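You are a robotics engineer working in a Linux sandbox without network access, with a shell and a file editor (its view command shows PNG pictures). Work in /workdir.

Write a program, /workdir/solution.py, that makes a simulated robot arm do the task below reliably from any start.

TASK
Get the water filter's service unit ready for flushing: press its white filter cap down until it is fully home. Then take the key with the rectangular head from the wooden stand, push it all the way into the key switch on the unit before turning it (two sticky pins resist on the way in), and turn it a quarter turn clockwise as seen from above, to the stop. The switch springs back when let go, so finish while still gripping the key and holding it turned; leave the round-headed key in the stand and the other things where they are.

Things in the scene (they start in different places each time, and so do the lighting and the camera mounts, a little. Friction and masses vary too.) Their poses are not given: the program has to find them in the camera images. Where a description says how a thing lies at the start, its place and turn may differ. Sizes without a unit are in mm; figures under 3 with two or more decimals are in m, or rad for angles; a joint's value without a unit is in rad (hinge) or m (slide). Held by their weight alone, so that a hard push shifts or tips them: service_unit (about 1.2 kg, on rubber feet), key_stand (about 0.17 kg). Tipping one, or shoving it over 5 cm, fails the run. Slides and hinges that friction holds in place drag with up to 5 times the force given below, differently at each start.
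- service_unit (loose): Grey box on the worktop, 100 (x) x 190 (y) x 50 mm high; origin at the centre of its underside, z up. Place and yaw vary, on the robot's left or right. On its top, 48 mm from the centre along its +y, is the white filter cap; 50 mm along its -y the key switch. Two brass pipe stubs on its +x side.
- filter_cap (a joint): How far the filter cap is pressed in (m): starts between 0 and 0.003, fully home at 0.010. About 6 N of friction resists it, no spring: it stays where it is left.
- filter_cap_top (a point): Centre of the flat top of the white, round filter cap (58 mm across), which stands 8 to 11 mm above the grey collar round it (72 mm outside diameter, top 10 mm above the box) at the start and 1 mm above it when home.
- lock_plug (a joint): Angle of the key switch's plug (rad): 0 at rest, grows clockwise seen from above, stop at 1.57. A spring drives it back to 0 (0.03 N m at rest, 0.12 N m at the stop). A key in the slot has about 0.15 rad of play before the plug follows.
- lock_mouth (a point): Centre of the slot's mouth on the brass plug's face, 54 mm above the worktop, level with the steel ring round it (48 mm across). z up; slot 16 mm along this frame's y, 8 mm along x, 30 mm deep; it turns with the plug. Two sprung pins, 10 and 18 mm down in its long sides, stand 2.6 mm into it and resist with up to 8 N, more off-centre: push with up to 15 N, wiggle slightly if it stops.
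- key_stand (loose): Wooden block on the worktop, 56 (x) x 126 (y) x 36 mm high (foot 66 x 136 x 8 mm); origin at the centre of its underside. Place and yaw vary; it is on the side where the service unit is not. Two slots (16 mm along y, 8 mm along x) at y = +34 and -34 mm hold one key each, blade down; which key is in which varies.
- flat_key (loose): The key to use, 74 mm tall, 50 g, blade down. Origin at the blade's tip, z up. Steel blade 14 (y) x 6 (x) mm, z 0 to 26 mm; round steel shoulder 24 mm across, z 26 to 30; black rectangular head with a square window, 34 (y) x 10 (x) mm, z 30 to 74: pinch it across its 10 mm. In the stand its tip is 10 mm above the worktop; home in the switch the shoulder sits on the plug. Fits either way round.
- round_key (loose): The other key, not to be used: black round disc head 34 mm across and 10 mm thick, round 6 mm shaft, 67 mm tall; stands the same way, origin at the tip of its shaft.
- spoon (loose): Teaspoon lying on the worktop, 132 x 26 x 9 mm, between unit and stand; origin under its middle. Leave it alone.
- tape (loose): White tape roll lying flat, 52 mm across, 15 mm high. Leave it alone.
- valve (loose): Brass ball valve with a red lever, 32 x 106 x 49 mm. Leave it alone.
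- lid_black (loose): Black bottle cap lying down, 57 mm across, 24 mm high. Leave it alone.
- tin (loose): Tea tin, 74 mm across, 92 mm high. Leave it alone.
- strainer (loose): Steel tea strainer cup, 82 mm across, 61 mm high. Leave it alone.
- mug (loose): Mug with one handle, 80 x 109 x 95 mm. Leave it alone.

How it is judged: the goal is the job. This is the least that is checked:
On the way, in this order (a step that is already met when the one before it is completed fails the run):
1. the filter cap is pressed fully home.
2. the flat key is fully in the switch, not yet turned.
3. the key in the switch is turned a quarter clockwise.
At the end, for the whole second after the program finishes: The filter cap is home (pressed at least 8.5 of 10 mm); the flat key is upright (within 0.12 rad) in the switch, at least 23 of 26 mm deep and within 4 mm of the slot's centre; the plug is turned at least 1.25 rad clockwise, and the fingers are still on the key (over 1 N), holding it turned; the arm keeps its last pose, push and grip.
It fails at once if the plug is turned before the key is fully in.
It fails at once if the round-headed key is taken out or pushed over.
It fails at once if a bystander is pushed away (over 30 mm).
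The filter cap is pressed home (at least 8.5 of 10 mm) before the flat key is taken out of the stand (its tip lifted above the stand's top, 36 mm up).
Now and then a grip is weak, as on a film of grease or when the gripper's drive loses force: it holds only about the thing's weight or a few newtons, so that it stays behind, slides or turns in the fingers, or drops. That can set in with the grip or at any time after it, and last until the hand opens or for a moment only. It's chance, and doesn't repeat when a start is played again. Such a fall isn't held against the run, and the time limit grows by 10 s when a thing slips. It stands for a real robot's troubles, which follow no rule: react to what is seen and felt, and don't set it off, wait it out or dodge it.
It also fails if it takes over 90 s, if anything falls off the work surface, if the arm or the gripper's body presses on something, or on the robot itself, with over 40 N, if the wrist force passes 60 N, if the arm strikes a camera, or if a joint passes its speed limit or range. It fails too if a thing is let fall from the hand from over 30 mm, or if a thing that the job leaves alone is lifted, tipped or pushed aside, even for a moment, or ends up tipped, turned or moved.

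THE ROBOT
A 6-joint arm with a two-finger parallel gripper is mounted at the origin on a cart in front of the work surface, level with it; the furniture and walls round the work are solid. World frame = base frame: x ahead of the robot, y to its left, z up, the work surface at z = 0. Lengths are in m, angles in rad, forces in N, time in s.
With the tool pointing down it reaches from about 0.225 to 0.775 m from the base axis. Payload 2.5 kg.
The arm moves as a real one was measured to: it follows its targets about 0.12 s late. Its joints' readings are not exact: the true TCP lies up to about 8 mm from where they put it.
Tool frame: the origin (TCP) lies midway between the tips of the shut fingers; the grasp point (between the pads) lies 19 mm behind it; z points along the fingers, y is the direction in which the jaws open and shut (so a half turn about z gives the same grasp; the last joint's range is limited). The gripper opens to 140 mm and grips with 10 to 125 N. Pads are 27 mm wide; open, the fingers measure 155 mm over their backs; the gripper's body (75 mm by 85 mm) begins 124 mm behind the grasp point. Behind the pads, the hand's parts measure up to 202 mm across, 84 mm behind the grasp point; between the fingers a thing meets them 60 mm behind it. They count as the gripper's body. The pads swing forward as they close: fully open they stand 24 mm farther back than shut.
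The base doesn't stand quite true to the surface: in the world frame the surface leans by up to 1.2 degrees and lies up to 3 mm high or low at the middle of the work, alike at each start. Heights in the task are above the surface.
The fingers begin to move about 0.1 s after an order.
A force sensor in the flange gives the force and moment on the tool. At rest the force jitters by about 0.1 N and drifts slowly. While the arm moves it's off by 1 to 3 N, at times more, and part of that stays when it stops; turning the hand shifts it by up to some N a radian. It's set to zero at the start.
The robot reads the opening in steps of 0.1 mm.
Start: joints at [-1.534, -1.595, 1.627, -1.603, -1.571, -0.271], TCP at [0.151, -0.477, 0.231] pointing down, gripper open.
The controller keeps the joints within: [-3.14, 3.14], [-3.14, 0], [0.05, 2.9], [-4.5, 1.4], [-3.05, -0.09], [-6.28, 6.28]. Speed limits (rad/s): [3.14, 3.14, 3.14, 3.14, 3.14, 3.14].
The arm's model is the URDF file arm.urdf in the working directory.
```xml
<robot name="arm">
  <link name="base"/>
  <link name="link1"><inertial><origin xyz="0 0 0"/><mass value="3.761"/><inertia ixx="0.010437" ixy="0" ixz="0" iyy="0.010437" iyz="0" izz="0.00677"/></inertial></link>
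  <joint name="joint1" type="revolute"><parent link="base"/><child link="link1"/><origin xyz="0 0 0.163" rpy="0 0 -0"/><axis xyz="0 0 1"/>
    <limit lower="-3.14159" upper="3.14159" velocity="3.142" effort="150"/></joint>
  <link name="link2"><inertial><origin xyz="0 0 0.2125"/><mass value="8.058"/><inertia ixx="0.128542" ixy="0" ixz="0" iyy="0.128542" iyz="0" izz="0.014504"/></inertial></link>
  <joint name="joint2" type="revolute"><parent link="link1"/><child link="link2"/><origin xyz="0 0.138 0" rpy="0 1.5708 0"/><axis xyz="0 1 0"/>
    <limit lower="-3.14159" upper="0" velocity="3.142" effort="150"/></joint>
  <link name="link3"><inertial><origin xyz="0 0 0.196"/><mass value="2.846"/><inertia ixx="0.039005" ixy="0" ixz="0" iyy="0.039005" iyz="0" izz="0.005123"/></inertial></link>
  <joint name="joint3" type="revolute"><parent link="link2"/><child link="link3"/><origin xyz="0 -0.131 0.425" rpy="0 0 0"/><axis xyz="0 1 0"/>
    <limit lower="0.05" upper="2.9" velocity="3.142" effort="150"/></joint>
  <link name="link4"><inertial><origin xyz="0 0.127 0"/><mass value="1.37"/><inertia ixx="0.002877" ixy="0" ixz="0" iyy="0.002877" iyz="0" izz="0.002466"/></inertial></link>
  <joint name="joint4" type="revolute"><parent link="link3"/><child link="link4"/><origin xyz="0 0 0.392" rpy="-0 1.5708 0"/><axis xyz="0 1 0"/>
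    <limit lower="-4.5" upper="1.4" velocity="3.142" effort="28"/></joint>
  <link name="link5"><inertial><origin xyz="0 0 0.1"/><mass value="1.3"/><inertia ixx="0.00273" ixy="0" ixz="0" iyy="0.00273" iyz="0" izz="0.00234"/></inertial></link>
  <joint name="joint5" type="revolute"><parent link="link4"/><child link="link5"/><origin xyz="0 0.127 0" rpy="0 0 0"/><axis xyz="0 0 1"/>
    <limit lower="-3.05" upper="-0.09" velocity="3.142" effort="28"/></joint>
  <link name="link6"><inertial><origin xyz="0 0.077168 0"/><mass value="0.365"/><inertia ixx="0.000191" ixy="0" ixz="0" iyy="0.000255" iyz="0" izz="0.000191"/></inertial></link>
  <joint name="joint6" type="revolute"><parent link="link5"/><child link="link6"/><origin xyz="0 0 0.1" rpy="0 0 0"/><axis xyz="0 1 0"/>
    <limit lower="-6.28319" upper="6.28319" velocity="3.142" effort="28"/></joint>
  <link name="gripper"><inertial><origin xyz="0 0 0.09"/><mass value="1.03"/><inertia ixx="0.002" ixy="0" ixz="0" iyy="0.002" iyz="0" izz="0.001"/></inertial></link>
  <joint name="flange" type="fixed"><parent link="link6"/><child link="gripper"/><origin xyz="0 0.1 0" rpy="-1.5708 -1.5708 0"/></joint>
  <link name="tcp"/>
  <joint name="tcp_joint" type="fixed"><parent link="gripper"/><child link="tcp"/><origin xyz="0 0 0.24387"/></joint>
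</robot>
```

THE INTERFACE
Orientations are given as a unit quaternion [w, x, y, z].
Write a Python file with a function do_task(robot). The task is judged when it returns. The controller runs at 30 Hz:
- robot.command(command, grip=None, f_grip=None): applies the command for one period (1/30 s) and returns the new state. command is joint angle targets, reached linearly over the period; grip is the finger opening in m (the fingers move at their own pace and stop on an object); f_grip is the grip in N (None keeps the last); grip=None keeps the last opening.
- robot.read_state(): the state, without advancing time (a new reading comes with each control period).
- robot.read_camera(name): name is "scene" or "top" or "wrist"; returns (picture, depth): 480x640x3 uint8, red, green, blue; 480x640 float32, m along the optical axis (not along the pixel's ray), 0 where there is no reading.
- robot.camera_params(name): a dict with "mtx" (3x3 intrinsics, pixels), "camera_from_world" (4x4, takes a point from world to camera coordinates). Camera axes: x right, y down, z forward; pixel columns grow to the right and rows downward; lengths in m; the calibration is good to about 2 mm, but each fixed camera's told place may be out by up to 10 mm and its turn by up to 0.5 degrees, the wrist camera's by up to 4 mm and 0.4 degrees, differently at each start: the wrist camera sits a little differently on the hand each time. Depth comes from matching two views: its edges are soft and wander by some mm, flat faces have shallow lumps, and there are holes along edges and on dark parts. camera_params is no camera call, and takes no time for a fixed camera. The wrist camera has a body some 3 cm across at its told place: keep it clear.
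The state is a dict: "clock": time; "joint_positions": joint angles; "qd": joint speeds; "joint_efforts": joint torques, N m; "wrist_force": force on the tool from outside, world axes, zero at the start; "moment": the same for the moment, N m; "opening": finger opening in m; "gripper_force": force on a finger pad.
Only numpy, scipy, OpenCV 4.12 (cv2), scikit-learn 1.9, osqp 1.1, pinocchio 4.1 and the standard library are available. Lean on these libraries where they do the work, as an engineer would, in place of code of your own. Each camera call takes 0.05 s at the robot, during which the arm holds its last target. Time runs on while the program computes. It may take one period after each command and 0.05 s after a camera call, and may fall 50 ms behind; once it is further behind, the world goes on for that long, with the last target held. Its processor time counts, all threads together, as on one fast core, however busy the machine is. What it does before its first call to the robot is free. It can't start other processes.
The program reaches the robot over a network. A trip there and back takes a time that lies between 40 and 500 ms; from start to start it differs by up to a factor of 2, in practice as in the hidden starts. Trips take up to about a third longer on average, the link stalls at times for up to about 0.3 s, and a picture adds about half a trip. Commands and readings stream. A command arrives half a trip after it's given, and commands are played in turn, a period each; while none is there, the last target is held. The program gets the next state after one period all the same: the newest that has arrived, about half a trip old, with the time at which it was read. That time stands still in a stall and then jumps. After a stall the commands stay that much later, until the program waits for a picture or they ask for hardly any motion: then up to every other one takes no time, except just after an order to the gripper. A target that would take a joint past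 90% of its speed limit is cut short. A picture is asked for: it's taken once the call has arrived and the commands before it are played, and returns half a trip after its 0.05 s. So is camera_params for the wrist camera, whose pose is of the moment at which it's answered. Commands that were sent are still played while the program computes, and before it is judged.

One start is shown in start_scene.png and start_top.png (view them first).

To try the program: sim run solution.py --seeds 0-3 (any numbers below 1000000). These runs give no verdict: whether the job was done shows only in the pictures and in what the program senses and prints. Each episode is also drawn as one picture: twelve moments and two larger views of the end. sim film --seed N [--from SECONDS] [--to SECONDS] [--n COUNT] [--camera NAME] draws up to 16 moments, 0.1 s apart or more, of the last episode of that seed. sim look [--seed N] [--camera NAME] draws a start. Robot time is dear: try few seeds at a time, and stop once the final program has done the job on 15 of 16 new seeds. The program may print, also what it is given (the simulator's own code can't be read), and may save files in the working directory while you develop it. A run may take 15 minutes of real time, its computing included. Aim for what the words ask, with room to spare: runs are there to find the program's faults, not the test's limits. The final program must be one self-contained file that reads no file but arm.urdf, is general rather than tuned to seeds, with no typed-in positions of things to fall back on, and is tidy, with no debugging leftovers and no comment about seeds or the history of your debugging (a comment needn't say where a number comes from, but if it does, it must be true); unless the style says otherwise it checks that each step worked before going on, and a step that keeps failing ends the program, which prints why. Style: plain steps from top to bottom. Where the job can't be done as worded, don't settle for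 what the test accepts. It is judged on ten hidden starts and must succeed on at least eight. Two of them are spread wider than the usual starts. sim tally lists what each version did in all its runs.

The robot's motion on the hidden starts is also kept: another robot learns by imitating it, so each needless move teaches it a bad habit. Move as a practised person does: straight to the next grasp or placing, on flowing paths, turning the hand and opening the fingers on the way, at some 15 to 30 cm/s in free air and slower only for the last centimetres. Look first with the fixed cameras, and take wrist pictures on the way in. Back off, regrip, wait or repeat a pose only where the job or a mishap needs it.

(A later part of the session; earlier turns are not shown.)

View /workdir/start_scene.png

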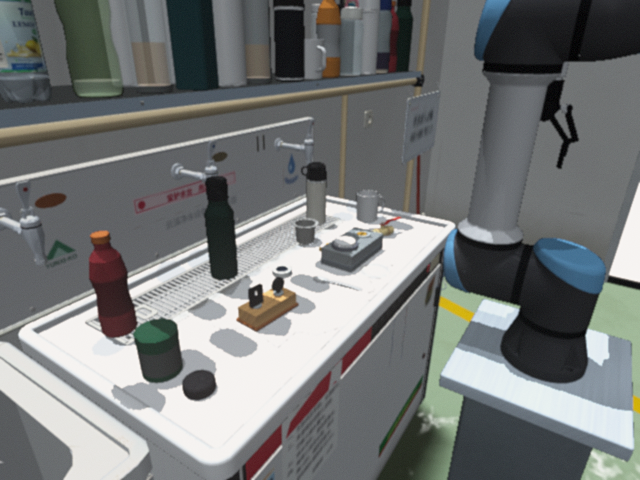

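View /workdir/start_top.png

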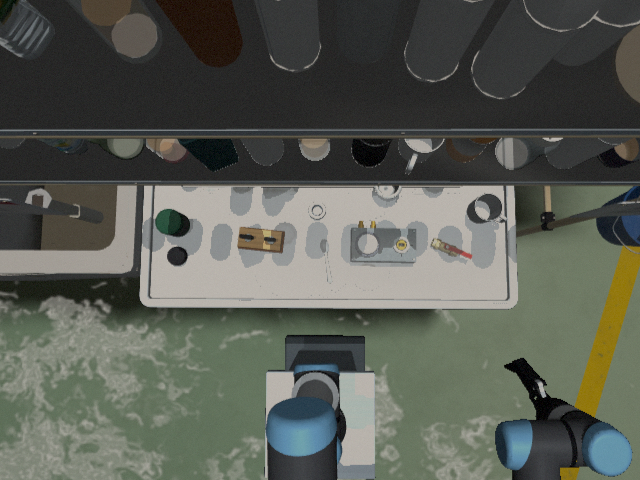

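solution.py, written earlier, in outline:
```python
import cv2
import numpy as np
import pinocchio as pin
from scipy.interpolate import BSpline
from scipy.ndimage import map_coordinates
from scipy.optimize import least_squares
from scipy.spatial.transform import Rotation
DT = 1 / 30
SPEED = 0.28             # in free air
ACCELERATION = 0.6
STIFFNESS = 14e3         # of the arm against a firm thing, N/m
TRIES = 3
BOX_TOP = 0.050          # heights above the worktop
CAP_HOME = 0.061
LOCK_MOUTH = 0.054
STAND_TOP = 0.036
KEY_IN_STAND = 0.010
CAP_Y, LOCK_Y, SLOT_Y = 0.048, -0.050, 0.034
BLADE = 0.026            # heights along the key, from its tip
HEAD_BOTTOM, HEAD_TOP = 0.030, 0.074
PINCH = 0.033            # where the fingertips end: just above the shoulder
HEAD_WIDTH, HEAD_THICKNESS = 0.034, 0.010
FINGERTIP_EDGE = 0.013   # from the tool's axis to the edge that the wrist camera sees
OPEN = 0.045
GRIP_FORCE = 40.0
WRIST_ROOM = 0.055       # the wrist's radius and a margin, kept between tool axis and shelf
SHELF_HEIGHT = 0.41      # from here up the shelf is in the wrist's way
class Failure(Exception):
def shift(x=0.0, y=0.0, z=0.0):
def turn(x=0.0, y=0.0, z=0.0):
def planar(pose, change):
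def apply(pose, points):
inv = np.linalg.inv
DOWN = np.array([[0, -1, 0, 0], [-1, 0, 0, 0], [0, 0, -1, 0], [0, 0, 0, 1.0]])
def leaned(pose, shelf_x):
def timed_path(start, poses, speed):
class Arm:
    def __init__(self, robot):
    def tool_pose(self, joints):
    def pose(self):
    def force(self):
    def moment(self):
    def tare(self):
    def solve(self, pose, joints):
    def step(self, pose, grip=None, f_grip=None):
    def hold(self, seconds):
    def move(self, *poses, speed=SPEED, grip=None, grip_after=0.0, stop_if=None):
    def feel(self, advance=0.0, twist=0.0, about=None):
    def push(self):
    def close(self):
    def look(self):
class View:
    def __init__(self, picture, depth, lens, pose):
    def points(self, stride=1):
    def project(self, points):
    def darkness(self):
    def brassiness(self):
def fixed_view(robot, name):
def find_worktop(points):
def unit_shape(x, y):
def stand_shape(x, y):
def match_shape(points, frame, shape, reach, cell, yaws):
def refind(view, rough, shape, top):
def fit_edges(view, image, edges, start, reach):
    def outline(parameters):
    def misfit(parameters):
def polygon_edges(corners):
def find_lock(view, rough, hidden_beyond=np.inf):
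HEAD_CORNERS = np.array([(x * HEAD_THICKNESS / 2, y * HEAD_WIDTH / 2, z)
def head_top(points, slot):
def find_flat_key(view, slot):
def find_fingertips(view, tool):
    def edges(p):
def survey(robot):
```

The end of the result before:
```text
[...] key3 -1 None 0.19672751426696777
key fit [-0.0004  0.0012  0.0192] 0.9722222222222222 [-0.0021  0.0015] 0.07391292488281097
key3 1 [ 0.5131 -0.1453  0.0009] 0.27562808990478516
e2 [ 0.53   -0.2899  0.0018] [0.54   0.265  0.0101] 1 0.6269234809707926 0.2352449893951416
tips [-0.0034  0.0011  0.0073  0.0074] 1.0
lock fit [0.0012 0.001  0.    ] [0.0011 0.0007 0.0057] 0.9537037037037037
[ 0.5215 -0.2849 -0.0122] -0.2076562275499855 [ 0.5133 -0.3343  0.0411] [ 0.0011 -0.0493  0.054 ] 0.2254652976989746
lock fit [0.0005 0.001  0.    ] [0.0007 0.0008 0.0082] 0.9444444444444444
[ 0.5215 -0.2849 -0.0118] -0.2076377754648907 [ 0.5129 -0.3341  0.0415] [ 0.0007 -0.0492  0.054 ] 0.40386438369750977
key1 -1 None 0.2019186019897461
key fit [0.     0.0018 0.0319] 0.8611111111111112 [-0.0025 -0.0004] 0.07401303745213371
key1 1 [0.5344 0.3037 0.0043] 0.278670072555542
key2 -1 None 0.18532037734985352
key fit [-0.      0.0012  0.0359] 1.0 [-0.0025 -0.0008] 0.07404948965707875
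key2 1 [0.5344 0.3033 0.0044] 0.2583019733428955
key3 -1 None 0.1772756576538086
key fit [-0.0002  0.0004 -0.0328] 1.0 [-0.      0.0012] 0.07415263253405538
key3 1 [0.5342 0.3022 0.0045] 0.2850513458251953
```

```bash
cd /workdir; cat > run.sh <<'E'
cat solution.py hook.py $2 > dev.py; sim run dev.py --seeds $1
E
bash run.sh 0-2
```

```text
seed 0: ran (23.47 s, 0.33 s of it while the program computed)
  peaks (forces smoothed over 0.04 s; joint_speed as a share of its limit): {'wrist_N': 30.91, 'joint_speed': 0.35}
  printed:
    tips [-0.0032  0.0011  0.0074  0.0074] 1.0
    lock fit [0.0005 0.0014 0.    ] [0.0006 0.0011 0.0076] 0.8796296296296297
    unit [ 0.4705 -0.0809 -0.0074] [-0.0095 -0.0009 -0.0075] shelf 0.6171857949921218 lock [ 0.0006 -0.0489] 0.06939985633359663
    cap 0.00010375409663225532 0.00855396689827348 0.008399856333596634 11.33371311955823 20.58611557207216
    slide [-0.      0.      0.0001]
    key fit [0.     0.0006 0.0034] 0.8611111111111112 [-0.0005  0.0014] 0.07398971492350351
    key [0.5702 0.1718 0.0042] lean 0.03309179437294947 -1
    closed 0.008866 [-0.0802 -0.3434  2.2512] 40.69146115332842
    lock fit [0. 0. 0.] [ 0.0002  0.0002 -0.0401] 0.7592592592592593
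    lock2 [0.0002 0.0002]
    insert 0.02633527404483342 [-6.7869  3.4685 25.0712] [1.4996 2.6628 0.0288]
    turn 1.7714958862723373 [ 0.1192 -1.9507  5.8926] [1.6672 0.1657 0.3425] 0.008866 41.162702254951
    data/r89953_6.pkl
seed 1: ran (24.17 s, 0.32 s of it while the program computed)
  peaks (forces smoothed over 0.04 s; joint_speed as a share of its limit): {'wrist_N': 28.62, 'joint_speed': 0.35}
  printed:
    tips [-0.0025 -0.0025  0.0075  0.0074] 1.0
    lock fit [0.0005 0.002  0.    ] [0.0006 0.0014 0.0202] 0.9444444444444444
    unit [ 0.4916  0.1031 -0.0058] [ 0.0066 -0.0169 -0.0028] shelf 0.6217668606866964 lock [ 0.0006 -0.0486] 0.06978719069502637
    cap 0.00046941661549469715 0.008992047039604045 0.00878719069502637 11.31219395910517 19.728580427776418
    slide [ 0.0001  0.     -0.0003]
    key fit [-0.0005  0.001   0.0259] 1.0 [0.0006 0.0019] 0.07388608420421464
    key [ 0.5113 -0.1485  0.0013] lean 0.0 1
    closed 0.009009 [ 0.5289 -0.292   1.2128] 39.582289047539234
    lock fit [0. 0. 0.] [-0.      0.0009  0.0341] 0.7777777777777778
    lock2 [-0.      0.0009]
    insert 0.025871037680434954 [-7.728   0.5514 24.0348] [0.3688 2.6588 0.0237]
    turn 1.8674958862723374 [-2.3961  1.0527  6.0992] [-0.2146 -0.9155  0.3517] 0.009009 40.12531276093796
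    data/r117339_7.pkl
seed 2: ran (25.7 s, 0.36 s of it while the program computed)
  peaks (forces smoothed over 0.04 s; joint_speed as a share of its limit): {'wrist_N': 27.65, 'joint_speed': 0.35}
  printed:
    tips [-0.0034  0.0011  0.0073  0.0074] 1.0
    lock fit [-0.0005  0.0035  0.    ] [-0.0008  0.0032  0.0068] 0.9537037037037037
    unit [ 0.5232 -0.2914 -0.0124] [-0.0067 -0.0014 -0.0146] shelf 0.6206402966332272 lock [-0.0008 -0.0468] 0.06901566172756844
    cap 0.0018219836647717785 0.008185970629341094 0.008015661727568443 11.561556826284244 20.505601156317653
    slide [ 0.0004 -0.     -0.0017]
    key fit [0.0001 0.0014 0.0315] 0.9444444444444444 [-0.0009  0.0004] 0.07405688674667467
    key [0.5347 0.2985 0.0059] lean 0.0 1
    closed 0.009009 [-0.0821 -0.9179  1.8572] 39.42837618291378
    lock fit [0. 0. 0.] [ 0.0006  0.0005 -0.0175] 0.7037037037037037
    lock2 [0.0006 0.0005]
    insert 0.026224170119065096 [-4.8118  4.4611 21.2281] [ 1.5502  1.5841 -0.0028]
    turn 1.807495886272337 [-0.7726  1.1579  6.2204] [ 0.1206 -0.3989  0.3481] 0.009009 39.94673022978532
    data/r38728_8.pkl
seed 0 drawn, picture: /workdir/pics/film_11_0.png
seed 1 drawn, picture: /workdir/pics/film_11_1.png
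seed 2 drawn, picture: /workdir/pics/film_11_2.png
3 run
```

View /workdir/pics/film_11_0.png

```bash
cd /workdir; cat > lg.py <<'E'
from solution import *
import pickle,sys
np.set_printoptions(precision=2,suppress=True,linewidth=200,threshold=100000)
m=pin.buildModelFromUrdf('arm.urdf');D=m.createData()
def fk(q):
    pin.framesForwardKinematics(m,D,q);return D.oMf[m.getFrameId('tcp')].homogeneous.copy()
def table(d):
    R=[]
    for q,g,s in d['log']:
        C=fk(q);M=fk(s['joint_positions']);yaw=lambda T:np.arctan2(T[1,0],T[0,0])%6.2832-4.712
        R.append(np.r_[s['clock'],C[:3,3]*1e3,M[2,3]*1e3,yaw(C)*57.3,yaw(M)*57.3,s['wrist_force'],s['moment'][2]*100,s['opening']*1e3,s['gripper_force']])
    return np.array(R)
if __name__=='__main__':
    d=pickle.load(open(sys.argv[1],'rb'));R=table(d);a,b,k=map(float,sys.argv[2:5]);print([(p[0],p[2]['clock']) for p in d['pics']])
    print(R[(R[:,0]>a)&(R[:,0]<b)][::int(k)])
E
python lg.py data/r117339_7.pkl 10 30 3
python - <<'E'
import pickle,cv2,numpy as np
o=[]
for f in('r89953_6','r117339_7','r38728_8'):
    d=pickle.load(open(f'/workdir/data/{f}.pkl','rb'));im,z=d['pics'][-1][1]
    c=lambda a:cv2.resize(a[190:420,260:395],None,fx=4,fy=4,interpolation=0)
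    o+=[c((255*(im[...,::-1]/255)**.6).astype('u1'))[:,100:440],c(cv2.applyColorMap(np.clip((z-.14)/.18*255,0,255).astype('u1'),cv2.COLORMAP_TURBO))[:,120:420]]
cv2.imwrite('/workdir/pics/d.png',np.hstack(o))
E
```

View /workdir/pics/d.png

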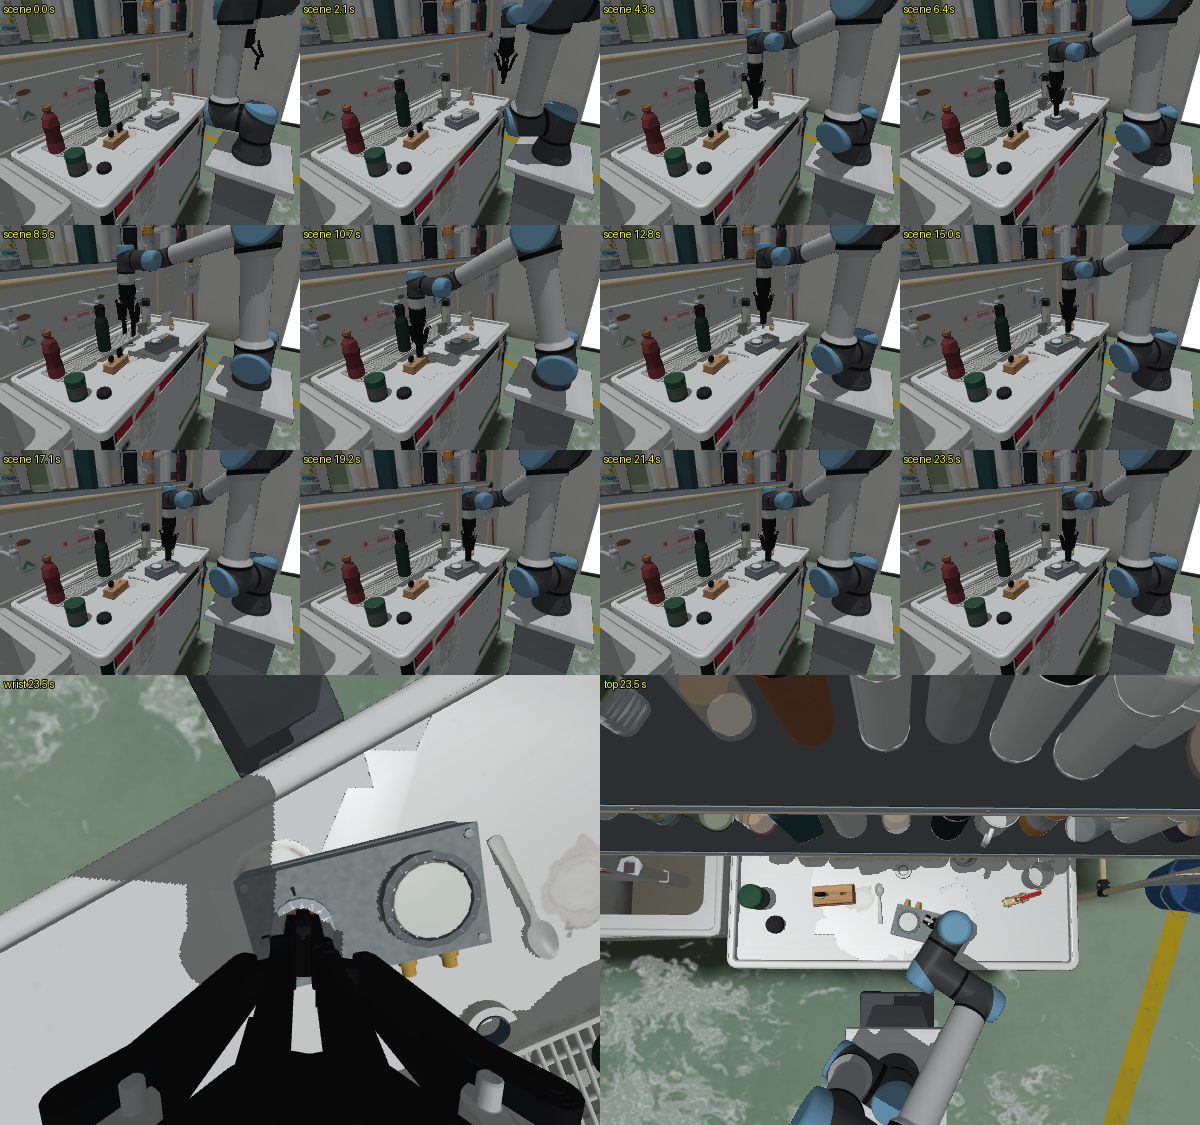

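```text
[('top', 0.2833), ('wrist', 4.0917), ('wrist', 9.7667), ('wrist', 13.4583)]
[[  10.03  515.35 -159.45   98.92  100.11   11.97   12.02   -0.19    0.52    0.68   -0.44   45.05    0.  ]
 [  10.12  514.31 -155.78   94.43  100.07   11.78   12.02   -0.29    0.58    1.19    0.06   45.05    0.  ]
 [  10.23  513.1  -151.6    86.61   99.24   11.58   11.97   -0.09   -0.4     1.15   -0.29   45.05    0.  ]
 [  10.32  512.53 -149.94   76.17   96.71   11.5    11.87    0.22   -0.93    1.44   -0.27   45.05    0.  ]
 [  10.43  512.3  -149.66   62.74   90.54   11.5    11.68    0.09    0.21    1.68   -0.59   45.05    0.  ]
 [  10.53  512.07 -149.39   48.99   82.48   11.5    11.57   -0.62   -0.3     0.55   -0.52   45.05    0.  ]
 [  10.62  511.91 -149.2    39.26   71.94   11.5    11.53    0.67    0.07    0.39    0.21   45.05    0.  ]
 [  10.73  511.84 -149.12   35.05   56.29   11.5    11.51   -0.2    -0.15   -0.05    0.49   45.05    0.  ]
 [  10.82  511.82 -149.1    34.26   45.46   11.5    11.5    -0.58    1.12   -0.18    1.06   45.05    0.  ]
 [  10.93  511.82 -149.1    34.26   37.68   11.5    11.5    -0.29   -0.19   -0.33   -0.01   45.05    0.  ]
 [  11.03  511.82 -149.1    34.26   35.09   11.5    11.5     0.19    0.32    0.03    0.38   45.05    0.  ]
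 [  11.13  511.82 -149.1    34.26   34.36   11.5    11.5    -0.01    0.29    0.38   -0.13   33.03    0.  ]
 [  11.23  511.82 -149.1    34.26   34.29   11.5    11.5     0.32    1.32   12.01   -0.55    9.01   40.06]
 [  11.33  511.82 -149.11   34.35   34.38   11.5    11.5    -0.02   -0.02    1.27    0.42    9.01   39.58]
 [  11.43  511.85 -149.14   35.97   34.38   11.5    11.5     0.46    0.25    1.22    0.55    9.01   39.58]
 [  11.53  511.95 -149.26   41.99   34.4    11.5    11.5     0.1     0.01    0.11    0.35    9.01   39.54]
 [  11.63  512.15 -149.49   53.98   35.11   11.5    11.5    -0.33    0.     -1.      0.17    9.01   39.43]
 [  11.73  512.45 -149.84   71.92   38.9    11.5    11.5     0.2    -0.21   -2.24    0.14    9.01   39.43]
 [  11.83  512.81 -150.15   93.25   47.79   11.51   11.5    -0.04   -0.45   -0.81    0.37    9.01   39.43]
 [  11.93  513.   -147.42  112.5    62.5    11.53   11.5     0.24   -0.4    -0.92    0.01    9.01   39.43]
 [  12.03  512.74 -136.02  127.05   81.93   11.63   11.5     0.76   -0.63   -0.87   -0.36    9.01   39.43]
 [  12.12  511.98 -114.68  136.95   98.82   11.8    11.51    0.47   -0.17   -1.14    0.88    9.01   39.43]
 [  12.23  510.92  -88.03  142.31  118.82   12.02   11.55   -0.59   -0.7     0.06   -1.44    9.01   39.43]
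 [  12.33  509.76  -60.19  144.44  131.2    12.25   11.68    0.92   -2.32   -0.21    0.03    9.01   39.43]
 [  12.43  508.56  -32.24  144.67  138.55   12.48   11.86   -0.23   -1.38    0.95    0.09    9.01   39.43]
 [  12.53  507.36   -4.74  143.41  142.98   12.7    12.11   -0.33   -0.87    0.19    0.84    9.01   39.43]
 [  12.63  506.25   19.74  140.4   144.39   12.9    12.35   -0.31   -0.46    1.13   -0.79    9.01   39.43]
 [  12.73  505.38   38.21  135.39  143.97   13.05   12.58   -0.27   -0.83    0.97   -0.09    9.01   39.43]
 [  12.82  504.8    49.23  128.76  142.37   13.14   12.77    0.81    0.18   -0.      1.71    9.01   39.43]
 [  12.93  504.53   53.3   123.12  137.98   13.17   12.99    0.85    1.14    0.5     0.41    9.01   39.43]
 [  13.03  504.47   53.89  120.87  132.22   13.18   13.12   -0.19    0.87    0.46    0.01    9.01   39.43]
 [  13.12  504.46   53.9   120.66  126.59   13.18   13.18    0.32    1.01   -0.06    0.41    9.01   39.43]
 [  13.5   504.46   53.9   120.6   120.63   13.18   13.18    0.14   -0.07    0.2     1.02    9.01   39.43]
 [  13.6   504.43   53.96  119.02  120.62   13.26   13.18    0.39    0.12    0.33    0.13    9.01   39.43]
 [  13.7   504.29   54.18  113.07  120.52   13.57   13.19    0.17    0.06   -0.1     0.04    9.01   39.43]
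 [  13.8   504.05   54.58  102.12  119.56   14.13   13.24    0.58   -0.13    0.08    0.44    9.01   39.43]
 [  13.9   503.8    54.99   90.95  115.48   14.7    13.45   -0.03    0.3     0.45   -0.78    9.01   39.43]
 [  13.99  503.65   55.22   84.59  107.6    15.03   13.86    1.09   -0.3     0.42    0.8     9.01   39.43]
 [  14.1   503.61   55.29   82.78   95.9    15.12   14.45   -0.34    0.28   -0.36    0.32    9.01   39.42]
 [  14.2   503.61   55.29   82.52   87.71   15.13   14.86    0.65    0.38   -0.26    1.29    9.01   39.42]
 [  14.3   503.6    55.3    82.02   83.89   15.13   15.05   -0.22   -0.01   -0.7     0.23    9.01   39.42]
 [  14.39  503.59   55.31   81.52   82.82   15.13   15.11   -0.22   -0.04   -0.41   -0.91    9.01   39.42]
 [  14.5   503.58   55.31   81.02   82.25   15.13   15.13   -0.52    0.55   -0.76   -0.6     9.01   39.42]
 [  14.6   503.57   55.32   80.52   81.75   15.13   15.13    0.06    0.39   -0.45    0.08    9.01   39.42]
 [  14.7   503.56   55.33   80.02   81.25   15.13   15.13    0.49    0.4    -0.18    0.45    9.01   39.42]
 [  14.8   503.56   55.33   79.52   80.75   15.13   15.13   -0.11    0.39   -0.29    0.14    9.01   39.42]
 [  14.9   503.55   55.34   79.02   80.24   15.13   15.13   -0.1     0.64   -0.27   -1.11    9.01   39.42]
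 [  15.    503.54   55.35   78.52   79.75   15.13   15.13    0.12   -0.08   -0.13    0.37    9.01   39.42]
 [  15.1   503.52   55.36   77.52   79.24   15.13   15.13   -0.09   -0.69    0.11    0.29    9.01   39.42]
 [  15.2   503.51   55.38   76.52   78.73   15.13   15.13    0.1    -0.33   -0.27   -0.14    9.01   39.42]
 [  15.3   503.49   55.39   75.52   77.97   15.13   15.13   -0.55    0.28   -0.65    0.26    9.01   39.42]
 [  15.4   503.47   55.4    74.52   77.01   15.13   15.13    0.43    0.17   -0.21   -0.09    9.01   39.42]
 [  15.49  503.46   55.42   73.52   76.1    15.13   15.13    0.25   -0.23   -0.19    0.72    9.01   39.42]
 [  15.53  503.44   55.43   72.52   75.68   15.13   15.13    0.03    0.12   -0.48    0.3     9.01   39.42]
 [  15.7   503.42   55.44   71.52   74.04   15.13   15.13   -0.26   -0.51   -0.68   -0.19    9.01   39.42]
 [  15.8   503.4    55.46   70.52   73.27   15.13   15.13   -0.03    0.2    -0.64   -0.81    9.01   39.42]
 [  15.89  503.39   55.47   69.52   72.43   15.13   15.13   -0.58    0.18   -0.84   -0.72    9.01   39.42]
 [  16.    503.37   55.48   68.52   71.37   15.13   15.13   -1.9    -0.76    1.52    0.23    9.01   39.54]
 [  16.1   503.33   55.49   67.52   70.33   15.13   15.13   -3.31   -1.22    2.6     1.41    9.01   39.52]
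 [  16.2   503.26   55.49   66.52   69.25   15.13   15.13   -4.75   -1.12    2.26    1.84    9.01   39.45]
 [  16.3   503.16   55.49   65.52   68.22   15.13   15.13   -3.89   -0.53    1.35    1.12    9.01   39.42]
 [  16.4   503.09   55.49   64.52   67.2    15.13   15.12   -3.32   -1.29    0.81    0.66    9.01   39.41]
 [  16.49  503.02   55.49   63.53   66.27   15.13   15.13   -3.49   -0.67    1.07    1.      9.01   39.44]
 [  16.6   502.95   55.49   62.53   65.21   15.13   15.12   -3.02   -0.56    0.93    1.24    9.01   39.48]
 [  16.69  502.9    55.5    61.53   64.37   15.13   15.13   -3.24   -0.85    4.05    1.05    9.01   39.73]
 [  16.8   502.84   55.5    60.53   63.55   15.13   15.13   -2.25   -0.5     5.4     0.12    9.01   40.04]
 [  16.9   502.8    55.52   59.53   62.7    15.13   15.13   -0.57   -0.02    5.39   -0.06    9.01   40.04]
 [  17.    502.78   55.53   58.53   61.69   15.13   15.13   -0.61    0.      4.32   -0.84    9.01   39.85]
 [  17.09  502.77   55.54   57.53   60.72   15.13   15.13   -0.06   -0.2     2.55   -0.44    9.01   39.69]
 [  17.2   502.75   55.56   56.53   59.57   15.13   15.13    0.35    0.48    1.69   -0.7     9.01   39.6 ]
 [  17.3   502.75   55.56   56.23   58.53   15.13   15.13   -0.      0.41    1.28   -0.61    9.01   39.58]
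 [  17.39  502.74   55.56   55.93   57.61   15.13   15.13    0.59   -0.17    1.23   -0.19    9.01   39.57]
 [  17.49  502.74   55.57   55.63   56.77   15.13   15.13    0.95    0.16    1.39    0.11    9.01   39.55]
 [  17.59  502.73   55.57   55.33   56.35   15.13   15.13    0.61    0.48    1.08    0.03    9.01   39.54]
 [  17.69  502.72   55.58   55.03   56.03   15.13   15.13    0.59    0.66    0.94   -0.94    9.01   39.55]
 [  17.79  502.72   55.58   54.73   55.72   15.13   15.13    0.45    0.6     1.66   -0.38    9.01   39.55]
 [  17.9   502.71   55.58   54.43   55.4    15.13   15.13    0.51    0.7     0.82    0.08    9.01   39.54]
 [  18.    502.71   55.59   54.13   55.17   15.13   15.13   -0.76    0.65    5.26    0.12    9.01   39.95]
 [  18.1   502.7    55.59   53.83   55.09   15.13   15.13   -1.87    0.55    9.07    0.07    9.01   40.4 ]
 [  18.2   502.67   55.6    53.53   55.01   15.13   15.13   -3.54    0.49   13.42    0.76    9.01   40.86]
 [  18.29  502.67   55.6    53.53   54.94   15.13   15.13   -5.1     0.35   17.07    1.63    9.01   41.27]
 [  18.39  502.67   55.6    53.53   54.86   15.13   15.14   -6.43    0.51   21.19    2.33    9.01   41.7 ]
 [  18.5   502.67   55.6    53.53   54.82   15.13   15.14   -7.81    0.59   23.89    1.67    9.01   41.9 ]
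 [  18.59  502.51   55.62   53.71   54.82   13.98   15.14   -7.88    0.78   23.85    2.44    9.01   41.92]
 [  18.7   502.34   55.64   53.89   54.82   11.12   15.12   -7.52    0.89   23.67    3.64    9.01   41.91]
 [  18.8   502.19   55.66   54.07   54.87    6.53   14.5    -4.96    0.32   19.73    6.82    9.01   41.64]
 [  18.9   502.1    55.67   54.2    54.93    0.42   12.47   -2.9    -0.66   16.85    4.48    9.01   41.26]
 [  19.    502.07   55.66   54.31   54.98   -5.88    8.79   -1.9    -0.09   12.82    3.82    9.01   40.93]
 [  19.1   502.05   55.66   54.38   55.01  -12.18    3.52   -1.4     0.34   11.12    4.73    9.01   40.72]
 [  19.19  502.04   55.65   54.43   55.05  -18.48   -2.02   -1.27   -0.65    9.75    5.86    9.01   40.55]
 [  19.3   502.04   55.65   54.46   55.07  -24.79   -8.79   -1.13   -0.77    8.01    5.6     9.01   40.4 ]
 [  19.4   502.04   55.65   54.49   55.08  -31.09  -15.08   -0.49   -1.68    7.8     6.59    9.01   40.32]
 [  19.5   502.04   55.65   54.51   55.1   -37.39  -21.38   -1.54   -0.39    8.05    6.7     9.01   40.26]
 [  19.59  502.03   55.64   54.52   55.1   -43.69  -27.15   -1.82   -1.15    7.09    5.97    9.01   40.22]
 [  19.68  502.02   55.64   54.53   55.11  -49.99  -32.93   -3.07   -1.43    6.93    8.24    9.01   40.19]
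 [  19.79  501.99   55.62   54.54   55.11  -56.29  -39.76   -1.16   -1.34    6.58    8.27    9.01   40.16]
 [  19.89  501.98   55.62   54.55   55.11  -62.6   -46.06   -2.1     0.43    6.52    8.91    9.01   40.14]
 [  20.    501.96   55.62   54.55   55.11  -68.34  -52.89   -2.48    0.09    6.01    9.26    9.01   40.12]
 [  20.1   501.92   55.62   54.56   55.12  -72.89  -59.18   -2.79    0.77    5.27    9.28    9.01   40.11]
 [  20.19  501.88   55.63   54.56   55.12  -76.24  -64.71   -3.16    0.81    6.52   11.04    9.01   40.11]
 [  20.3   501.84   55.65   54.56   55.12  -78.35  -70.29   -2.95    0.65    4.91   10.81    9.01   40.1 ]
 [  20.4   501.81   55.66   54.56   55.12  -79.26  -74.27   -2.88    0.42    5.22    9.93    9.01   40.08]
 [  20.5   501.78   55.66   54.55   55.13  -79.95  -77.04   -2.27    0.88    5.25   10.91    9.01   40.06]
 [  20.59  501.76   55.67   54.55   55.12  -80.63  -78.51   -2.09    0.21    5.63   11.93    9.01   40.05]
 [  20.7   501.74   55.68   54.54   55.13  -81.32  -79.51   -1.99    0.7     5.9    12.07    9.01   40.04]
 [  20.79  501.72   55.68   54.54   55.13  -82.01  -80.19   -2.34    1.      5.9    11.16    9.01   40.04]
 [  20.89  501.7    55.69   54.54   55.13  -82.7   -80.89   -2.35    0.5     4.71   11.57    9.01   40.04]
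 [  20.98  501.68   55.69   54.53   55.13  -83.38  -81.52   -1.84    1.02    5.25   10.93    9.01   40.04]
 [  21.1   501.66   55.7    54.52   55.13  -84.07  -82.32   -1.67    0.63    4.91   11.18    9.01   40.03]
 [  21.2   501.65   55.71   54.51   55.13  -84.76  -83.01   -1.14    1.21    4.54   11.7     9.01   40.03]
 [  21.29  501.64   55.72   54.5    55.12  -85.45  -83.64   -1.42    1.49    5.16    9.98    9.01   40.03]
 [  21.4   501.62   55.73   54.49   55.12  -86.14  -84.38   -1.82    1.27    5.18   11.48    9.01   40.03]
 [  21.5   501.6    55.74   54.49   55.12  -86.82  -85.07   -2.43    1.3     5.72   10.82    9.01   40.04]
 [  21.58  501.58   55.76   54.49   55.12  -87.51  -85.64   -1.37    1.25    5.37   11.57    9.01   40.04]
 [  21.69  501.57   55.77   54.48   55.11  -88.2   -86.39   -2.04    1.63    5.72   12.26    9.01   40.04]
 [  21.8   501.55   55.78   54.48   55.11  -88.89  -87.13   -1.4     1.53    5.6    11.28    9.01   40.03]
 [  21.9   501.53   55.79   54.48   55.12  -89.57  -87.82   -1.73    1.47    5.64   12.06    9.01   40.03]
 [  22.    501.51   55.81   54.48   55.12  -90.26  -88.51   -1.65    1.06    4.96   12.55    9.01   40.03]
 [  22.09  501.5    55.82   54.47   55.11  -90.95  -89.14   -1.51    1.48    5.23   16.3     9.01   40.02]
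 [  22.19  501.48   55.83   54.46   55.11  -91.64  -89.82   -1.65    1.46    5.28   20.8     9.01   40.04]
 [  22.3   501.48   55.83   54.46   55.11  -91.87  -90.57   -1.63    1.22    5.91   24.59    9.01   40.06]
 [  22.4   501.48   55.83   54.46   55.11  -91.87  -91.25   -2.44    1.49    6.03   30.04    9.01   40.11]
 [  22.5   501.48   55.83   54.46   55.11  -91.87  -91.7    -2.36    1.17    6.08   33.76    9.01   40.12]
 [  22.59  501.48   55.83   54.46   55.11  -91.87  -91.81   -2.2     1.31    6.41   34.95    9.01   40.12]
 [  22.7   501.48   55.83   54.46   55.11  -91.87  -91.84   -2.4     1.04    6.06   34.74    9.01   40.13]]
```

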